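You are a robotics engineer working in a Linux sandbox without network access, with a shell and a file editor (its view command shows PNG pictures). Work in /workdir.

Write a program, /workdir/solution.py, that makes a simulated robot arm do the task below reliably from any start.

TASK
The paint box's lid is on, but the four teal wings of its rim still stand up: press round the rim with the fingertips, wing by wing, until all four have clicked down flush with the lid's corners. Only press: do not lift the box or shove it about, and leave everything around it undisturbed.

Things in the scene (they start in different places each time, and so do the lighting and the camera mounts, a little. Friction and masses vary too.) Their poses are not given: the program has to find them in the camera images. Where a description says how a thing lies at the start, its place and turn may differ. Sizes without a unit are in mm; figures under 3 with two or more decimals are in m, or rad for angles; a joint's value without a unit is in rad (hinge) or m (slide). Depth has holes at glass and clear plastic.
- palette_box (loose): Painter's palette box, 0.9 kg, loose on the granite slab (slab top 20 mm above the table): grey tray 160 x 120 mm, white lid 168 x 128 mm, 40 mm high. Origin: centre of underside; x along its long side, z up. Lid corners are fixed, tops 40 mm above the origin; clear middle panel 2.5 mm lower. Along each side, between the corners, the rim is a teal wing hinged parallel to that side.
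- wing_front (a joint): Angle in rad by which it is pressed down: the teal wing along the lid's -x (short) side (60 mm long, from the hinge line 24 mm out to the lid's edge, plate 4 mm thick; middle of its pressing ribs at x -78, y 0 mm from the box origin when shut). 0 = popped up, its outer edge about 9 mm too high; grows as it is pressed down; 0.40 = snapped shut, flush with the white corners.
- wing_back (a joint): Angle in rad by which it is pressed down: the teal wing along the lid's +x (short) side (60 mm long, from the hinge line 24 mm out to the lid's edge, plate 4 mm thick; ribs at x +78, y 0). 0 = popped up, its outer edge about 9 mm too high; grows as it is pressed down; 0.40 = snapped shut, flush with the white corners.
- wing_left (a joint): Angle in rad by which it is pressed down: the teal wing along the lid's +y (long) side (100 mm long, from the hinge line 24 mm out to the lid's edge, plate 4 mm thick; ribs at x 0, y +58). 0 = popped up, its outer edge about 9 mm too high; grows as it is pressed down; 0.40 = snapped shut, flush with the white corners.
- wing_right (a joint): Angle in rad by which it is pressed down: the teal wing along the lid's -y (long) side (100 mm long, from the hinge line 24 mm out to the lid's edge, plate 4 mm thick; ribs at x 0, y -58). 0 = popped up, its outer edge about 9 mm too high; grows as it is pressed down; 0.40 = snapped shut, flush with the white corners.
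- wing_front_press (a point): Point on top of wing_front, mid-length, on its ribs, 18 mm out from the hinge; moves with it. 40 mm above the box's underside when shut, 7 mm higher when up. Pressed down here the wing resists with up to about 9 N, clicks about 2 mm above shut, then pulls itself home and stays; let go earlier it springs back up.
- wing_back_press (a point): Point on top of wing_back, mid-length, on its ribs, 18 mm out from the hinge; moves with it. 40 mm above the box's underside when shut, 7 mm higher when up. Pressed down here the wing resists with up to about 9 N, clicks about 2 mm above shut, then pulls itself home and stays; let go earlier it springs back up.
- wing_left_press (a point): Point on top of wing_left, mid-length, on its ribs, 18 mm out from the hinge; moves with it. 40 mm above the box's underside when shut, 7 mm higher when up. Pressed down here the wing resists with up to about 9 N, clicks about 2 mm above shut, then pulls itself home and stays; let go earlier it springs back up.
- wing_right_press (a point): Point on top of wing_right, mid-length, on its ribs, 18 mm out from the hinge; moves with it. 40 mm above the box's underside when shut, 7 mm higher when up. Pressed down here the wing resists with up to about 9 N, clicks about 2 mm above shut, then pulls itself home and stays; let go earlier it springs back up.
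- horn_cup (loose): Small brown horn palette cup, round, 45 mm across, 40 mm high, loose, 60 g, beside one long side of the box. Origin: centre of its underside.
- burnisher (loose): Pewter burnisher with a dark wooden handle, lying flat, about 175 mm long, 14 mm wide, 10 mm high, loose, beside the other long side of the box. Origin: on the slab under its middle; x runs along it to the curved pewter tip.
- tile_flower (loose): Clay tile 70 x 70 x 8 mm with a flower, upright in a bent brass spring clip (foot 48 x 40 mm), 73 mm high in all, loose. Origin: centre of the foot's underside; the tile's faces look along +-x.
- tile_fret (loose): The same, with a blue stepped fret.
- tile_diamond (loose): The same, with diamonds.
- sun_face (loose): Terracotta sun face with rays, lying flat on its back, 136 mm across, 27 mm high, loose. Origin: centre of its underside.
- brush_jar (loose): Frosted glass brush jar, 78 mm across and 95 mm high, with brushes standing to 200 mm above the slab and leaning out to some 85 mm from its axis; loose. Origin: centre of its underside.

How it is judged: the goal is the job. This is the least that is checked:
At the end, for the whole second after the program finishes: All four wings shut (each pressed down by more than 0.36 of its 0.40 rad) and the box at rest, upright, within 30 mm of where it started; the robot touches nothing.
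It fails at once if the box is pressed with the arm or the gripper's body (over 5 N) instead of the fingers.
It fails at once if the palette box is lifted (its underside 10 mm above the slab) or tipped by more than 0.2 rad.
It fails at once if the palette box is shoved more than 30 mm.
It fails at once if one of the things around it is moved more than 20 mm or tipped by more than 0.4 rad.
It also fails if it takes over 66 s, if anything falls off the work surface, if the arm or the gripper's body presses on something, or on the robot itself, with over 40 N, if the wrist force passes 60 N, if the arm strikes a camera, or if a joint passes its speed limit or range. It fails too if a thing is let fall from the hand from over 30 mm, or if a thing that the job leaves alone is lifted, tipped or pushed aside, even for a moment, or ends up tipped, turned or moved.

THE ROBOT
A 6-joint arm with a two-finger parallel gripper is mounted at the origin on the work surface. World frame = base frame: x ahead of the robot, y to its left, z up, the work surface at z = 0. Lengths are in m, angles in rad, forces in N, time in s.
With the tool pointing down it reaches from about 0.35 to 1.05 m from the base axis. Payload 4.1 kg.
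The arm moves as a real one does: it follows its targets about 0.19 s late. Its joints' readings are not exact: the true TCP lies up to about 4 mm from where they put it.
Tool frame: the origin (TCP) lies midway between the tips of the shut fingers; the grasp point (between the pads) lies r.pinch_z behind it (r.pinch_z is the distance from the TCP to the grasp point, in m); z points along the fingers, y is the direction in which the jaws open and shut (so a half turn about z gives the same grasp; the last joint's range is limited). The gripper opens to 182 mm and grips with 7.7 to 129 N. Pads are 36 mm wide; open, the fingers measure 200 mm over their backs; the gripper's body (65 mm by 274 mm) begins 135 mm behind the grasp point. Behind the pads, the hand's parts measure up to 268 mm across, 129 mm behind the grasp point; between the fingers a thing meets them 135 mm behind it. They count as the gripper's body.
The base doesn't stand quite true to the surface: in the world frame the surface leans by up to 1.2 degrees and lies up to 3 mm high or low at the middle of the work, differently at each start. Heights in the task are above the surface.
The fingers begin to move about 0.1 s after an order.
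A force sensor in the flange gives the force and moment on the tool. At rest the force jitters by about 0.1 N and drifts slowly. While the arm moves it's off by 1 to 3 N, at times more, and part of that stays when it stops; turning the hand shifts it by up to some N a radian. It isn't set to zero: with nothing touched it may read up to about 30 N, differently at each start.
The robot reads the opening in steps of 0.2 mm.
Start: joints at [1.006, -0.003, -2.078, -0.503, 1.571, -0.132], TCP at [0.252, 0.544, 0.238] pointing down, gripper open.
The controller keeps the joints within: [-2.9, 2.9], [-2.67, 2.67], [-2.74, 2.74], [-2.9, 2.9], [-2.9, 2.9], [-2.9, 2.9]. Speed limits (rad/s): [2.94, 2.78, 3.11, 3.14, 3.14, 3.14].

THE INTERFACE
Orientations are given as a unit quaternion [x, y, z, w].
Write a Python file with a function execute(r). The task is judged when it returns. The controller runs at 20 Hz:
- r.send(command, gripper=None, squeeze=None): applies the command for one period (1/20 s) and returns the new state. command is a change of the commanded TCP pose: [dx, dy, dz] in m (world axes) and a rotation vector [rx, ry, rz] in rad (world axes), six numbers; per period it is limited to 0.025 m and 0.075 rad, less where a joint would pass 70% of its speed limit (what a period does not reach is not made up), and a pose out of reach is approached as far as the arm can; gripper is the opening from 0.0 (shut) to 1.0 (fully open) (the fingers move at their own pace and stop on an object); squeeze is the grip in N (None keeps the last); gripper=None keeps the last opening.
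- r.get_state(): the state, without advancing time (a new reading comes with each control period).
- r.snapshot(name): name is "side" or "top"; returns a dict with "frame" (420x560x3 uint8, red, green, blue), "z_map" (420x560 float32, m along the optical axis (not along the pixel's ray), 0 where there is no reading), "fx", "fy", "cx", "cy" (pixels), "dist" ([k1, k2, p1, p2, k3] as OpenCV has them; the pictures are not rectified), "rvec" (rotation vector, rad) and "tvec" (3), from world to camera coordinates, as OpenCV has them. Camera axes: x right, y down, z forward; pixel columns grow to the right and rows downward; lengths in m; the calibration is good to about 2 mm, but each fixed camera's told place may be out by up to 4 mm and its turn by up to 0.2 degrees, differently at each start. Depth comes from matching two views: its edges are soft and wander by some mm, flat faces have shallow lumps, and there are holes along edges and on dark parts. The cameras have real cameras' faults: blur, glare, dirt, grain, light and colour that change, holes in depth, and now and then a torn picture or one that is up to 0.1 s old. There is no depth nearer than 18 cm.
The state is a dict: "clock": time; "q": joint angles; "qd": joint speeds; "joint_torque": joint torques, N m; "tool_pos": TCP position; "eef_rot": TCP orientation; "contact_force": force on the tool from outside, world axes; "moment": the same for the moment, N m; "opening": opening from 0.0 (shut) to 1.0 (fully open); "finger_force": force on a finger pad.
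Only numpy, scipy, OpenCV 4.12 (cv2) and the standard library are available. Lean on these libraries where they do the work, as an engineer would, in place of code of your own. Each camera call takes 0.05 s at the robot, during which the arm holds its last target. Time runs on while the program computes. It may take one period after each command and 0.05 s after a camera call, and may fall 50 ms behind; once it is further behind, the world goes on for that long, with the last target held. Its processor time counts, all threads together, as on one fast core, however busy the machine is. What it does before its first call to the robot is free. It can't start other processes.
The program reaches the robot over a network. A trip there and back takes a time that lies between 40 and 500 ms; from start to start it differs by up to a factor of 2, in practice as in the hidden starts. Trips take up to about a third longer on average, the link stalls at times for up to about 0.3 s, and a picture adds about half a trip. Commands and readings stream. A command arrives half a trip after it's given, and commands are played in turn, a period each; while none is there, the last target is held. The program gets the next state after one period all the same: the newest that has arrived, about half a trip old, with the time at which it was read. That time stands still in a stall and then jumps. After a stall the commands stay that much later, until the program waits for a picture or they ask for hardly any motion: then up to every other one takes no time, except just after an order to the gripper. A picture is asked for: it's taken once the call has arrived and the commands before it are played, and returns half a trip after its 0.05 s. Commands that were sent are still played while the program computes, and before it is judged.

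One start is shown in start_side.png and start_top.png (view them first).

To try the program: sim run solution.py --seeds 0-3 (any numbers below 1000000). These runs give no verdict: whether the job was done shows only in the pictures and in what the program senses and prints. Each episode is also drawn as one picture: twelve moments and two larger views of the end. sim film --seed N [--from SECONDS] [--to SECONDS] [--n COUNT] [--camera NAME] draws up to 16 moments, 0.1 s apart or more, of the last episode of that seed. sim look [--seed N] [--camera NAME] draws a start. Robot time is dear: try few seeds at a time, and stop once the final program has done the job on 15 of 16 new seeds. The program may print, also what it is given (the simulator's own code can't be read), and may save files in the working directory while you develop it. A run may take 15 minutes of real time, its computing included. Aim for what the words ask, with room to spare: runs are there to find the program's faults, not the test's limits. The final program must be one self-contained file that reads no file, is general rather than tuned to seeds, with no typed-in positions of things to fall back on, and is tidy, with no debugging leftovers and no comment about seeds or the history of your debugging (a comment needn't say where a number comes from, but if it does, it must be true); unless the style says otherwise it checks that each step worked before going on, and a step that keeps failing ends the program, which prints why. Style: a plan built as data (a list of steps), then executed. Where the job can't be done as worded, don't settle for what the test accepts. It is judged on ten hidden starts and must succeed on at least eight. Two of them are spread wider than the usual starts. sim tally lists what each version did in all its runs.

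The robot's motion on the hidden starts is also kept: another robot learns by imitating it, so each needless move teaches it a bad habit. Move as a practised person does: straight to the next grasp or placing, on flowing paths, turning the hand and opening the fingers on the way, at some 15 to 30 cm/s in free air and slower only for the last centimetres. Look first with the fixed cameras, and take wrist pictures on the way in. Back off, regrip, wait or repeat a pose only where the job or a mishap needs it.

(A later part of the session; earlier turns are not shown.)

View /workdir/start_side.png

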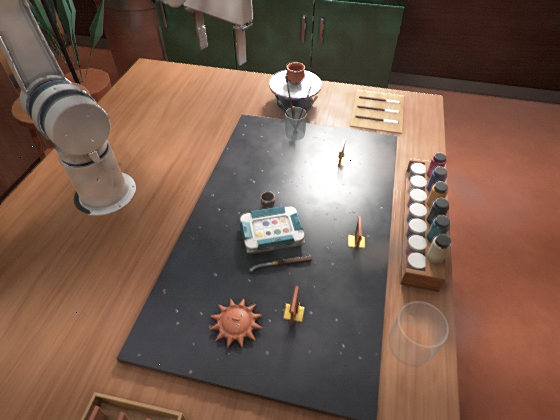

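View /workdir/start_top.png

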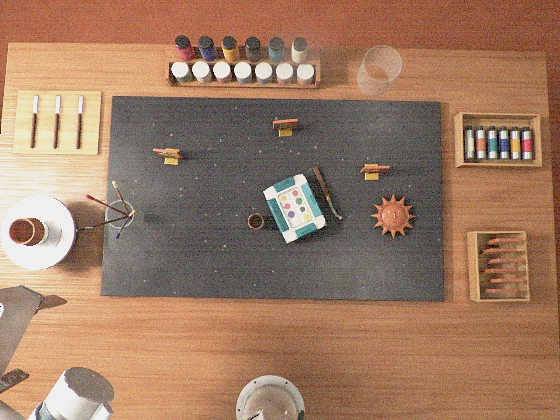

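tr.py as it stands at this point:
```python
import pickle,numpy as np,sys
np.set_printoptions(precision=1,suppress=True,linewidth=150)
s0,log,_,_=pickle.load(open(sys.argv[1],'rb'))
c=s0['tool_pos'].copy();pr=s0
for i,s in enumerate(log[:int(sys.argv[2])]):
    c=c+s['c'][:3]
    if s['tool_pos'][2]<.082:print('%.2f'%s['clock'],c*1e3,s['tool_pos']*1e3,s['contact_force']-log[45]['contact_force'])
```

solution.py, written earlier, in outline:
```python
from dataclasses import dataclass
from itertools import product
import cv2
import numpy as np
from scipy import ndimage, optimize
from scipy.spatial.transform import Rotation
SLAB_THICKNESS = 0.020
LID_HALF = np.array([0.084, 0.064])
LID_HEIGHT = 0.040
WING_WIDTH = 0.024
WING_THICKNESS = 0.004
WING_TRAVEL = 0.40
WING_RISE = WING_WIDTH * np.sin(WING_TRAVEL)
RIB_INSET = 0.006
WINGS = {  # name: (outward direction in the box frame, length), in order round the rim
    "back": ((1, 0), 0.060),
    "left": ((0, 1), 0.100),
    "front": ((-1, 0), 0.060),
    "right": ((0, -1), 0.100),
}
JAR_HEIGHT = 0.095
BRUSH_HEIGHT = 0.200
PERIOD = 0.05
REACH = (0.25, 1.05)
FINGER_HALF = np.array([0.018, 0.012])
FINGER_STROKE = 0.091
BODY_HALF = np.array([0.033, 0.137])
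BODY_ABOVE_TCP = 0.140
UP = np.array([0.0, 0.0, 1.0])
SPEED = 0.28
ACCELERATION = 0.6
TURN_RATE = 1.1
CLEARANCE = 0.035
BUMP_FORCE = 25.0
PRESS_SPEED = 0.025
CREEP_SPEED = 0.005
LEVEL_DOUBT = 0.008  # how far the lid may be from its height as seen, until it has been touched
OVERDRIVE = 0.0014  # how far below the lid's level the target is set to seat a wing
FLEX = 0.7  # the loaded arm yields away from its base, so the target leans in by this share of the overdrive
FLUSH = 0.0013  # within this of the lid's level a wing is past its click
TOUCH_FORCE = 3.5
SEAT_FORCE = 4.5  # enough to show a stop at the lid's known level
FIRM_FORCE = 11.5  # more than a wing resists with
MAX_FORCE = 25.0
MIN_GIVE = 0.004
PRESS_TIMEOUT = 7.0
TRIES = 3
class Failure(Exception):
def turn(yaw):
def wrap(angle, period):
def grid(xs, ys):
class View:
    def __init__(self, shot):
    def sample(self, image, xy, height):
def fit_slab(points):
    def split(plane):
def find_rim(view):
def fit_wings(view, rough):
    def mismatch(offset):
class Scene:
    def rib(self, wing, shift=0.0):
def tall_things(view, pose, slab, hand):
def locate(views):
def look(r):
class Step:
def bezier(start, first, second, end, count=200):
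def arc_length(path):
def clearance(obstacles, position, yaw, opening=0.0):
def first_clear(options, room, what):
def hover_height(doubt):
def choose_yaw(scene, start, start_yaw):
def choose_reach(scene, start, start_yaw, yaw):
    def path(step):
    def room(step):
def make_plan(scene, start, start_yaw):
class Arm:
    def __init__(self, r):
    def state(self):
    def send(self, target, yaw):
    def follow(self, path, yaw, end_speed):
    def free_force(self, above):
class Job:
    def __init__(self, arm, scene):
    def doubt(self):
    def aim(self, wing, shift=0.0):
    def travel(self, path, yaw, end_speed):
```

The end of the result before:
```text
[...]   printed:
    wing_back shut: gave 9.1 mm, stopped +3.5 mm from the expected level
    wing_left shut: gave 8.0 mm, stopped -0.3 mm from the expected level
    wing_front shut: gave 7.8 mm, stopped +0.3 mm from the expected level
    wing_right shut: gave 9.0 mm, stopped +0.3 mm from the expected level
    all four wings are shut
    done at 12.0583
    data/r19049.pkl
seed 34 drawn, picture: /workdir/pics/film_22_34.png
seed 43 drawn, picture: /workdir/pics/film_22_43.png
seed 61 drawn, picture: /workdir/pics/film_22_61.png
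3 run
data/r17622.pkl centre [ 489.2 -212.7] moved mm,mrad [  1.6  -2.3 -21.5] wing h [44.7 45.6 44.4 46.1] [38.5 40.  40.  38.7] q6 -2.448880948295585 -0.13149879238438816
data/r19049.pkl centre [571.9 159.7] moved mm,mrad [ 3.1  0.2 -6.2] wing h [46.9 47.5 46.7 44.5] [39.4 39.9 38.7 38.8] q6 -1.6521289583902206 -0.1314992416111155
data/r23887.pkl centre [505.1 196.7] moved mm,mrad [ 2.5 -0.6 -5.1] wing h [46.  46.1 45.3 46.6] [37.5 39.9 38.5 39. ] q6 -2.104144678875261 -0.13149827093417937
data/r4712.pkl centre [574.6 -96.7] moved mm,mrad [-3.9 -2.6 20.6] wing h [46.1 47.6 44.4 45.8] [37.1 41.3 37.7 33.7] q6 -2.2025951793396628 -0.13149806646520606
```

```bash
cd /workdir; python3 - <<'E'
from solution import *
import pickle
rows=[]
for f in['r17622','r19049','r23887']:
    s0,log,sh,end=pickle.load(open(f'data/{f}.pkl','rb'))
    a,b=sh[0]['frame'][90:320,60:510],end[0]['frame'][90:320,60:510]
    g=lambda x:cv2.GaussianBlur(x.astype(np.float32),(0,0),.8)/x.mean()
    d=np.clip(128+(g(a)-g(b))*200,0,255).astype(np.uint8)
    rows.append(cv2.resize(np.hstack([a,b,d]),None,fx=1.6,fy=1.6,interpolation=cv2.INTER_CUBIC))
    v=View(sh[0]);w=View(sh[1]);p,_=locate([v,w]);ob=np.vstack([tall_things(x,p,v.slab,s0['tool_pos']) for x in(v,w)])
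    yw=lambda s:np.arctan2(*Rotation.from_quat(s['eef_rot']).apply([1,0,0])[1::-1])
    print(f,'min clearance',min(clearance(ob,s['tool_pos'],yw(s),s['opening']) for s in log),'skew',wrap(yw(log[-1])-p[2],np.pi))
cv2.imwrite('a.png',np.vstack(rows)[...,::-1])
E
python3 tr.py data/r17622.pkl 300 | awk 'NR<75'
```

View /workdir/a.png

```bash
cd /workdir; sed -n '/- acting/,$p' solution.py; awk 'length>120' solution.py
```

```text
r17622 min clearance 0.036107371138987175 skew -1.0472054006037155
r19049 min clearance 0.03967241765362283 skew -0.00015271249507531337
r23887 min clearance 0.031020704696712975 skew -0.5240486735146286
4.33 [ 509.1 -157.9   71.7] [ 506.1 -156.    81.7] [ 0.3  0.  -1. ]
4.38 [ 509.1 -157.9   70.5] [ 507.3 -156.6   80.9] [ 0.6  0.6 -0.7]
4.42 [ 509.1 -157.9   69.2] [ 508.2 -157.1   80. ] [ 0.   1.1 -0.4]
4.47 [ 509.1 -157.9   68.2] [ 508.7 -157.3   78.9] [-0.9  0.6 -1.2]
4.53 [ 509.1 -157.9   67.4] [ 509.1 -157.5   77.6] [ 0.1  0.4 -1.1]
4.58 [ 509.1 -157.9   66.2] [ 509.5 -157.7   76.4] [ 0.   0.8 -0.1]
4.62 [ 509.1 -157.9   65. ] [ 509.9 -157.9   75.2] [ 0.6  1.2 -0.3]
4.67 [ 509.1 -157.9   63.8] [ 510.3 -158.    74.1] [-0.7  1.6  2.6]
4.72 [ 509.1 -157.9   62.6] [ 510.8 -158.3   73.2] [-0.3  2.5  5.1]
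4.78 [ 507.5 -157.4   62.6] [ 511.4 -158.5   72.2] [-0.6  3.2  6.3]
4.83 [ 507.5 -157.4   62.6] [ 511.7 -158.7   71.5] [-1.1  3.1  6.3]
4.88 [ 507.5 -157.4   62.6] [ 512.1 -158.9   70.7] [-0.6  3.   7.6]
4.93 [ 507.5 -157.4   62.6] [ 512.6 -159.1   69.8] [-0.5  2.8  5.2]
4.97 [ 507.5 -157.4   62.6] [ 512.9 -159.3   69. ] [-0.5  2.4  4.6]
5.03 [ 507.5 -157.4   62.6] [ 513.1 -159.4   68.1] [0.2 2.2 1.1]
5.08 [ 507.5 -157.4   62.6] [ 513.3 -159.5   67.5] [ 1.   0.6 -0.4]
5.12 [ 507.5 -157.4   62.6] [ 513.  -159.4   67. ] [ 0.4  0.9 -1.1]
5.17 [ 507.5 -157.4   62.6] [ 512.  -158.9   66.3] [ 0.7  0.6 -0.7]
5.23 [ 507.5 -157.4   62.6] [ 510.7 -158.2   65.4] [ 0.4  0.2 -1.1]
5.27 [ 507.5 -157.4   62.6] [ 510.3 -158.1   65.2] [1.4 0.2 4.4]
5.33 [ 507.5 -157.4   62.6] [ 510.3 -158.1   65.1] [2.7 0.2 6.4]
5.38 [ 507.3 -157.3   62.4] [ 510.3 -158.1   65.1] [1.9 1.3 7.1]
5.43 [ 507.2 -157.3   62.1] [ 510.3 -158.1   65.1] [1.5 2.  8.2]
5.47 [ 507.  -157.2   61.9] [ 510.3 -158.1   65.1] [1.3 2.3 8.7]
5.53 [ 506.8 -157.2   61.6] [ 510.3 -158.1   65.1] [1.2 2.4 8.6]
5.58 [ 506.7 -157.1   61.4] [ 510.3 -158.1   65.1] [1.8 1.9 9. ]
5.62 [ 506.5 -157.1   61.1] [ 510.3 -158.1   65.1] [1.3 2.2 8. ]
5.67 [ 506.4 -157.    60.9] [ 510.3 -158.1   65.1] [2.  1.8 7.3]
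5.72 [ 506.4 -157.    60.6] [ 510.2 -158.1   65.1] [2.1 1.5 6.9]
5.78 [ 506.4 -157.    60.4] [ 510.2 -158.2   65.1] [2.  1.4 7.3]
5.83 [ 506.4 -157.    60.1] [ 510.1 -158.2   65.1] [2.4 1.7 7.4]
5.88 [ 506.4 -157.    59.9] [ 510.2 -158.2   65.1] [ 0.9  2.8 12.1]
5.92 [ 506.4 -157.1   60.6] [ 510.2 -158.2   65. ] [-2.6  5.  18.9]
5.97 [ 506.3 -157.1   62.8] [ 510.3 -158.3   64.9] [-2.9  4.1 20.6]
6.03 [ 505.6 -157.4   66.4] [ 510.5 -158.4   64.9] [-4.   3.9 22.5]
6.08 [ 503.8 -158.    71.1] [ 510.7 -158.5   64.9] [-4.6  3.8 24.6]
6.12 [ 500.2 -159.3   76.4] [ 510.8 -158.6   64.9] [-5.4  3.7 26.1]
6.17 [ 494.5 -161.4   81.6] [ 510.8 -158.6   64.9] [-5.1  3.3 26.1]
6.22 [ 486.7 -164.2   86.3] [ 510.8 -158.6   64.9] [-4.1  3.1 19.9]
6.28 [ 477.1 -167.8   90.1] [ 510.  -158.3   65.2] [1.8 0.3 0.5]
6.33 [ 465.8 -171.9   92.9] [ 507.5 -158.1   66.1] [ 1.1  0.5 -1.6]
6.38 [ 454.4 -176.1   94.2] [ 503.8 -158.4   69.3] [ 0.7  0.7 -1.9]
6.42 [ 444.3 -179.7   94.4] [ 500.8 -159.5   73.1] [ 0.9  0.3 -1.5]
6.47 [ 435.7 -182.9   93.5] [ 496.2 -161.5   78.4] [ 1.4  0.2 -1.9]
7.17 [ 417.2 -189.6   70.8] [ 418.7 -189.3   80.8] [ 0.2  0.7 -0.7]
7.22 [ 417.2 -189.6   69.6] [ 418.5 -189.1   79. ] [ 0.1  0.6 -0.5]
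7.28 [ 417.2 -189.6   68.3] [ 418.3 -189.    77.4] [-0.3  0.6 -0.8]
7.33 [ 417.2 -189.6   67.1] [ 418.1 -188.9   76. ] [-0.1  0.6 -0.5]
7.38 [ 417.2 -189.6   65.8] [ 418.  -188.8   74.6] [0.2 0.7 0.2]
7.42 [ 416.5 -189.3   64.6] [ 418.  -188.8   73.5] [-0.6  1.6  3.3]
7.47 [ 415.7 -188.9   63.3] [ 418.2 -189.    72.3] [-0.9  1.1  5.1]
7.53 [ 415.7 -188.9   63.3] [ 418.4 -189.1   71.2] [-2.2  0.9  8.2]
7.58 [ 415.7 -188.9   63.3] [ 418.5 -189.1   70.1] [-2.2  0.9  7.7]
7.63 [ 415.7 -188.9   63.3] [ 418.4 -189.1   68.7] [-1.7  1.1  5.6]
7.67 [ 415.7 -188.9   63.3] [ 418.2 -188.9   67.5] [-0.4 -0.4  2.5]
7.72 [ 415.7 -188.9   63.3] [ 417.5 -188.5   66.1] [ 0.1 -0.4 -0. ]
7.78 [ 415.7 -188.9   63.3] [ 416.7 -187.9   64.8] [ 0.7 -0.5  1.8]
7.83 [ 415.7 -188.9   63.3] [ 416.9 -188.    64.6] [-1.3  1.3 10.2]
7.88 [ 415.7 -188.9   63.3] [ 416.9 -188.1   64.6] [-2.4  1.6 10.1]
7.92 [ 415.7 -189.    64.1] [ 417.  -188.1   64.6] [-2.7  1.6  8.7]
7.97 [ 415.8 -189.1   66.3] [ 417.  -188.1   64.6] [-2.3  1.5  8.3]
8.03 [ 416.3 -189.7   70. ] [ 417.  -188.1   64.6] [-2.6  1.6  8.2]
8.07 [ 417.5 -191.5   74.8] [ 417.  -188.1   64.6] [-2.3  1.2  8. ]
8.12 [ 420.  -194.8   80. ] [ 417.  -188.1   64.6] [-2.3  1.   7.9]
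8.17 [ 423.9 -200.1   85.1] [ 417.  -188.1   64.6] [-2.3  1.4  7.8]
8.22 [ 429.  -207.1   89.5] [ 416.9 -188.1   64.8] [0.6 0.3 1.9]
8.28 [ 435.3 -215.7   92.9] [ 415.5 -187.5   64.8] [ 3.4 -1.   3.1]
8.32 [ 442.7 -225.8   95.2] [ 412.9 -186.4   65.1] [-0.5  1.5 -1.3]
8.38 [ 450.1 -235.8   96.2] [ 412.1 -186.9   67.5] [-2.4  2.5 -2.6]
8.43 [ 456.6 -244.7   95.9] [ 414.2 -189.9   71.9] [-1.3  2.3 -1.2]
8.47 [ 462.2 -252.3   94.9] [ 418.3 -194.9   77.2] [-1.   3.1 -2.2]
9.03 [ 474.1 -268.5   75.4] [ 469.2 -263.1   81.6] [ 1.7  1.  -1.2]
9.07 [ 474.1 -268.5   74.2] [ 470.4 -264.3   80.5] [ 0.8  1.  -1.1]
9.12 [ 474.1 -268.5   72.9] [ 471.5 -265.1   79.7] [-0.4  0.8 -0.6]
```

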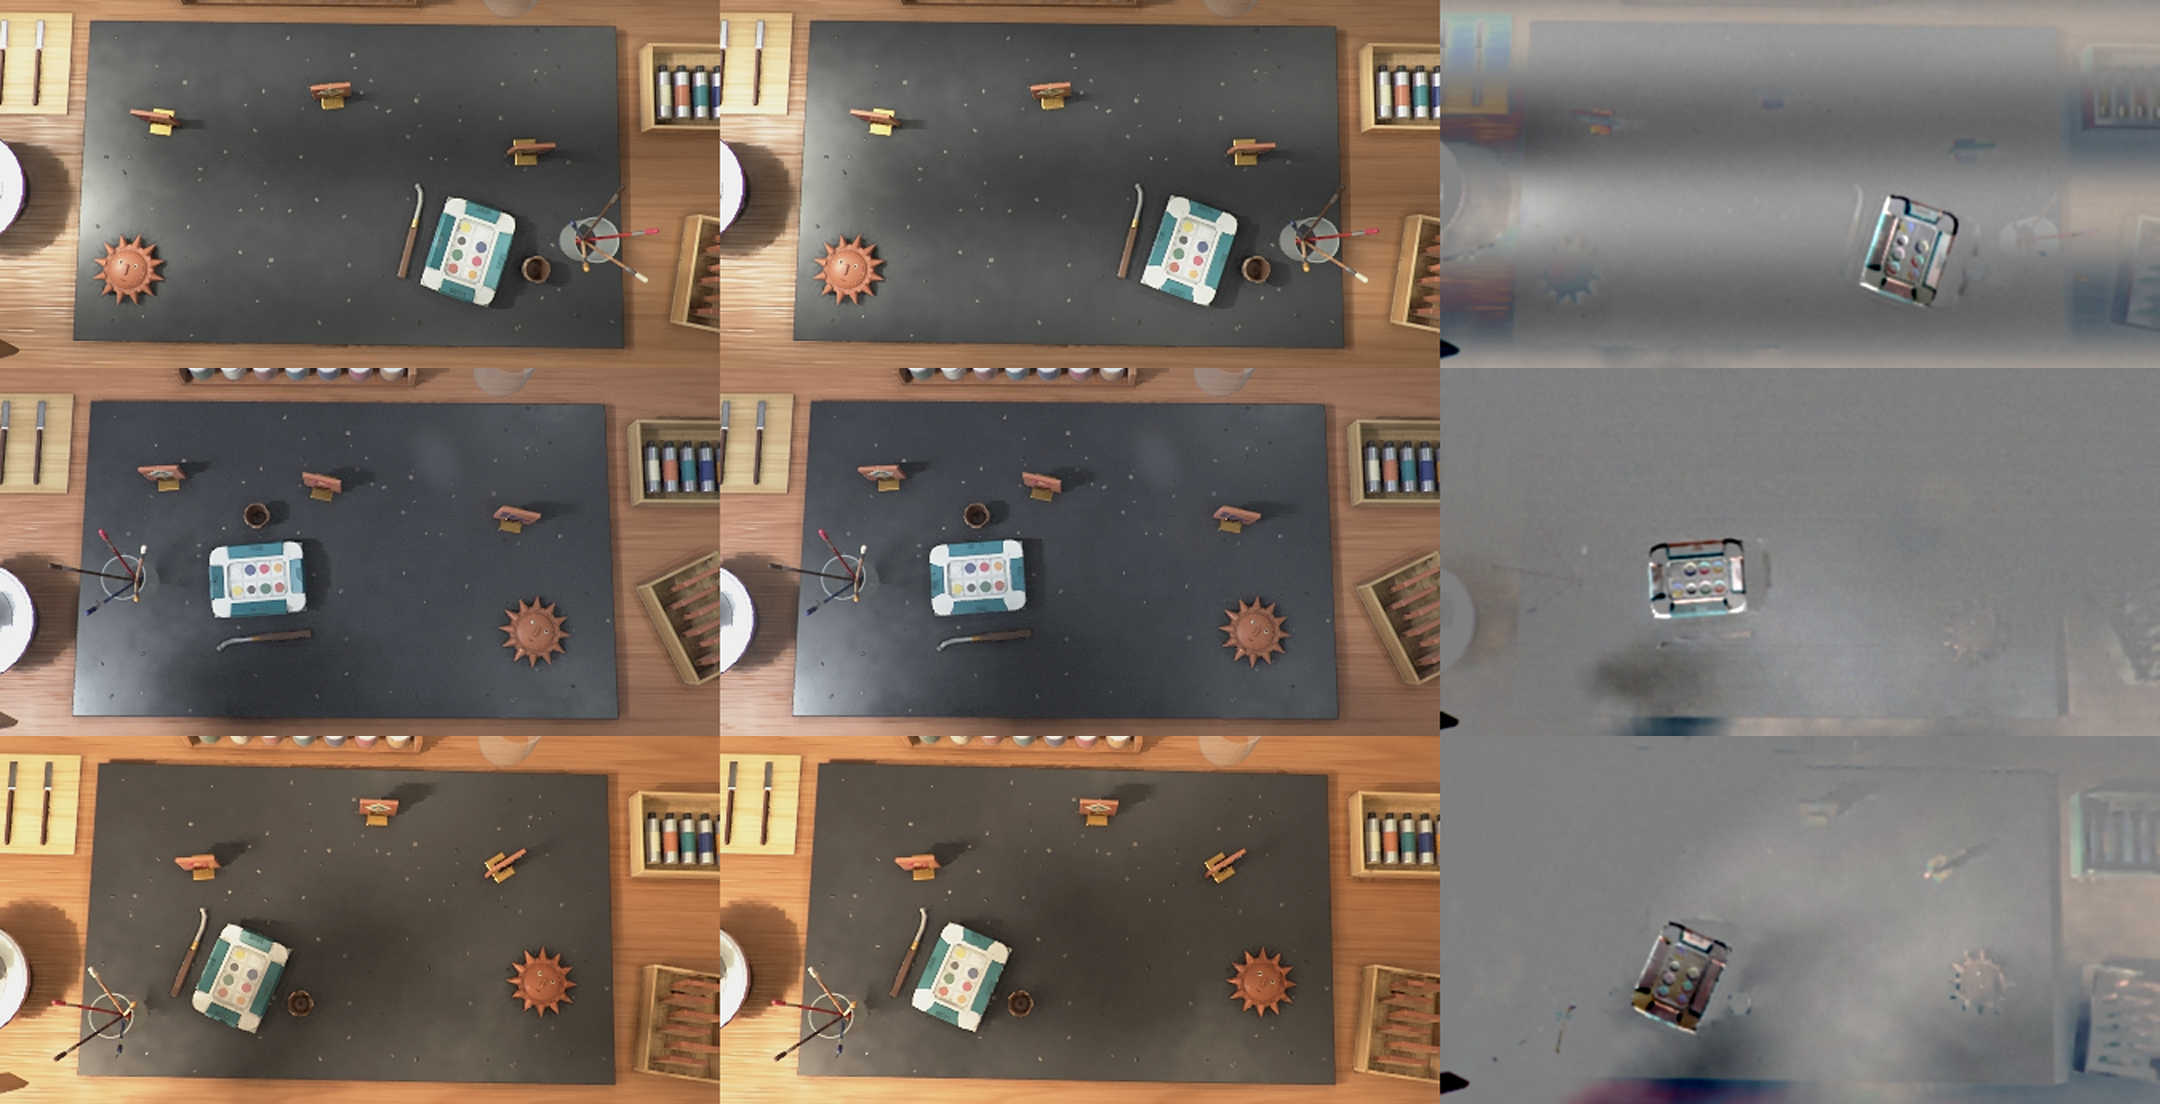

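```text
# ---------------------------------------------------------------- acting

class Arm:
    """Sends absolute targets with the fingers shut, and keeps the readings that come back."""

    def __init__(self, r):
        self.r = r
        self.readings = [r.get_state()]
        self.target = np.array(self.state["tool_pos"])
        self.rotation = Rotation.from_quat(self.state["eef_rot"])
        x_axis = self.rotation.apply([1, 0, 0])
        self.yaw = np.arctan2(x_axis[1], x_axis[0])

    @property
    def state(self):
        return self.readings[-1]

    def send(self, target, yaw):
        """Command one period; True if a new reading came back."""
        rotation = Rotation.from_euler("xz", [np.pi, yaw])
        state = self.r.send(np.r_[target - self.target, (rotation * self.rotation.inv()).as_rotvec()], gripper=0.0)
        self.target, self.rotation, self.yaw = target, rotation, yaw
        fresh = state["clock"] > self.state["clock"]
        if fresh:
            self.readings.append(state)
        return fresh

    def follow(self, path, yaw, end_speed):
        """Run along `path`, speeding up and slowing down evenly, and turn the hand to `yaw` on the way."""
        gone, start_yaw = arc_length(path), self.yaw
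        top = min(SPEED, TURN_RATE * gone[-1] / (abs(yaw - start_yaw) + 1e-6))
        speed = np.sqrt(np.minimum(2 * ACCELERATION * gone, end_speed ** 2 + 2 * ACCELERATION * (gone[-1] - gone)))
        speed = speed.clip(max=top)
        times = np.r_[0, np.cumsum(2 * np.diff(gone) / (speed[1:] + speed[:-1]))]
        poses = np.c_[path, start_yaw + (yaw - start_yaw) * gone / gone[-1]]
        ticks = np.linspace(0, times[-1], int(np.ceil(times[-1] / PERIOD)) + 1)[1:]
        for pose in np.column_stack([np.interp(ticks, times, column) for column in poses.T]):
            self.send(pose[:3], pose[3])
            yield self.state

    def free_force(self, above):
        """The vertical force that the sensor lately showed with the fingertips higher than `above`."""
        return np.median([s["contact_force"][2] for s in self.readings if s["tool_pos"][2] > above][-8:])


class Job:
    """Executes the steps, and learns the lid's true level from the wings it has shut."""

    def __init__(self, arm, scene):
        self.arm, self.scene = arm, scene
        self.level_errors = []

    @property
    def doubt(self):
        return 0.0 if self.level_errors else LEVEL_DOUBT

    def aim(self, wing, shift=0.0):
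        return self.scene.rib(wing, shift) + (self.level_errors[-1] if self.level_errors else 0.0) * UP

    def travel(self, path, yaw, end_speed):
        """A free move, given up if the hand strikes something once it is clear of the lid."""
        arm = self.arm
        clear = self.scene.rib("back")[2] + WING_RISE + 2 * LEVEL_DOUBT
        rest = next(s["contact_force"] for s in reversed(arm.readings) if s["tool_pos"][2] > clear)
        for state in arm.follow(path, yaw, end_speed):
            if state["tool_pos"][2] > clear and np.linalg.norm(state["contact_force"] - rest) > BUMP_FORCE:
                raise Failure("the hand struck something on its way")

    def reach(self, step):
        end = self.aim(step.wing) + hover_height(self.doubt) * UP
        self.travel(bezier(self.arm.target, *step.via, end), step.yaw, PRESS_SPEED)

    def hop(self, step, shift=0.0):
        start, end = self.arm.target, self.aim(step.wing, shift) + hover_height(self.doubt) * UP
        self.travel(bezier(start, start + 0.04 * UP, end + 0.02 * UP, end), self.arm.yaw, PRESS_SPEED)

    def press(self, step):
        """Shut one wing; if that is not felt to work, try again further in or out."""
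        shift = 0.0
        for attempt in range(TRIES):
            if attempt:
                self.hop(step, shift)
            aim = self.aim(step.wing, shift)
            stop, give = self.push_down(aim, cushion=0.002 if attempt else WING_RISE + 0.0007)
            if stop is None:
                why, shift = "the fingertips met no stop", shift - 0.017
            elif give >= MIN_GIVE or (not self.doubt and abs(stop - aim[2]) < FLUSH):
                self.level_errors.append(stop - self.scene.rib(step.wing)[2])
                print(f"wing_{step.wing} shut: gave {1e3 * give:.1f} mm, "
                      f"stopped {1e3 * (stop - aim[2]):+.1f} mm from the expected level")
                return
            else:
                why, shift = "it did not give way", shift + 0.007
            print(f"wing_{step.wing}: {why}")
        raise Failure(f"wing_{step.wing} is not shut after {TRIES} tries: {why}")

    def push_down(self, aim, cushion):
        """Press straight down to a stop. Returns its height (None without one) and how far the wing gave.

        Readings come late and the arm is stiff, so the force cannot be relied on to end the move.
        The target goes only a little below `level`, and creeps on from there once the arm is at rest.
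        Until the lid's level is known, it is taken to lie `cushion` below the last reading without touch.
        """
        arm, doubt = self.arm, self.doubt
        wing_top = aim[2] + WING_RISE + doubt
        lowest = aim[2] - 1.4 * doubt - 0.003
        inward = -aim[:2] / np.linalg.norm(aim[:2])
        level, overdrive = aim[2] + doubt, OVERDRIVE
        arrived, touched_at = False, None  # the first readings may date from before the hand rose
        for _ in range(int(PRESS_TIMEOUT / PERIOD)):
            height = max(arm.target[2] - PRESS_SPEED * PERIOD, level - overdrive)
            lean = 0.0 if doubt and touched_at is None else FLEX * np.clip(level + 0.001 - height, 0, 0.004)
            if not arm.send(np.r_[aim[:2] + lean * inward, height], arm.yaw):
                continue
            before, now = arm.readings[-2:]
            z = now["tool_pos"][2]
            arrived = arrived or before["tool_pos"][2] > wing_top
            if not arrived or z > wing_top + 0.003:
                continue
            if np.linalg.norm(now["tool_pos"][:2] - aim[:2]) > 0.020:
                raise Failure("the arm did not get to the wing")
            if now["opening"] > 0.05:
                raise Failure("the fingers did not shut")
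            force = now["contact_force"][2] - arm.free_force(wing_top + 0.001)
            resting = abs(before["tool_pos"][2] - z) < 0.0025 * (now["clock"] - before["clock"])
            if touched_at is None and force > TOUCH_FORCE:
                touched_at = z
            if touched_at is None and doubt:
                level = np.clip(z - cushion, lowest, level)
            flush = not doubt and abs(z - aim[2]) < FLUSH
            if force > MAX_FORCE or (resting and force > (SEAT_FORCE if flush else FIRM_FORCE)):
                return z, touched_at - z
            if z < lowest:
                break
            if resting and height <= level - overdrive:
                overdrive += CREEP_SPEED * PERIOD
        return None, 0.0

    def withdraw(self, step=None):
        arm = self.arm
        end = arm.target + 0.06 * UP
        for _ in arm.follow(np.linspace(arm.target, end, 100), arm.yaw, 0.0):
            pass
        for _ in range(40):
            if arm.state["tool_pos"][2] > end[2] - 0.03:
                return
            arm.send(end, arm.yaw)
        raise Failure("the hand did not come clear of the box")


def execute(r):
    try:
        scene = look(r)
        arm = Arm(r)
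        plan = make_plan(scene, arm.target, arm.yaw)
        job = Job(arm, scene)
        for step in plan:
            try:
                getattr(job, step.action)(step)
            except Failure:
                if step.action != "withdraw":
                    job.withdraw()
                raise
        print("all four wings are shut")
    except Failure as failure:
        print(f"stopped: {failure}")
        rays, _ = cv2.initInverseRectificationMap(self.lens, self.dist, None, np.eye(3), depth.shape[::-1], cv2.CV_32FC2)
```

```bash
cd /workdir; python3 - <<'E'
s=open('solution.py').read()
def rep(a,b):
    global s
    assert s.count(a)==1,a
    s=s.replace(a,b)
rep('''            arrived = arrived or before["tool_pos"][2] > wing_top
''','''            over_wing = np.linalg.norm(now["tool_pos"][:2] - aim[:2]) < 0.015
            arrived = arrived or (over_wing and before["tool_pos"][2] > wing_top)
''')
rep('''            if np.linalg.norm(now["tool_pos"][:2] - aim[:2]) > 0.020:
                raise Failure("the arm did not get to the wing")
''','')
rep("date from before the hand rose","date from the hand's last place")
rep('''        rays, _ = cv2.initInverseRectificationMap(self.lens, self.dist, None, np.eye(3), depth.shape[::-1], cv2.CV_32FC2)
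''','''        size = depth.shape[::-1]
        rays, _ = cv2.initInverseRectificationMap(self.lens, self.dist, None, np.eye(3), size, cv2.CV_32FC2)
''')
open('solution.py','w').write(s)
import pickle,cv2,numpy as np
from solution import *
s0,log,sh,end=pickle.load(open('data/r23887.pkl','rb'))
v=View(sh[1]);c=cv2.projectPoints(np.array([[.46,.43,.14]]),v.rvec,v.tvec,v.lens,v.dist)[0].ravel()
z=lambda f,c:cv2.resize(cv2.getRectSubPix(f['frame'],(100,100),(float(int(c[0]))+.5,float(int(c[1]))+.5)),None,fx=7,fy=7,interpolation=cv2.INTER_CUBIC)
cv2.imwrite('a.png',np.vstack([np.hstack([z(sh[0],(125,265)),z(end[0],(125,265))]),np.hstack([z(sh[1],c),z(end[1],c)])])[...,::-1])
E
```

View /workdir/a.png

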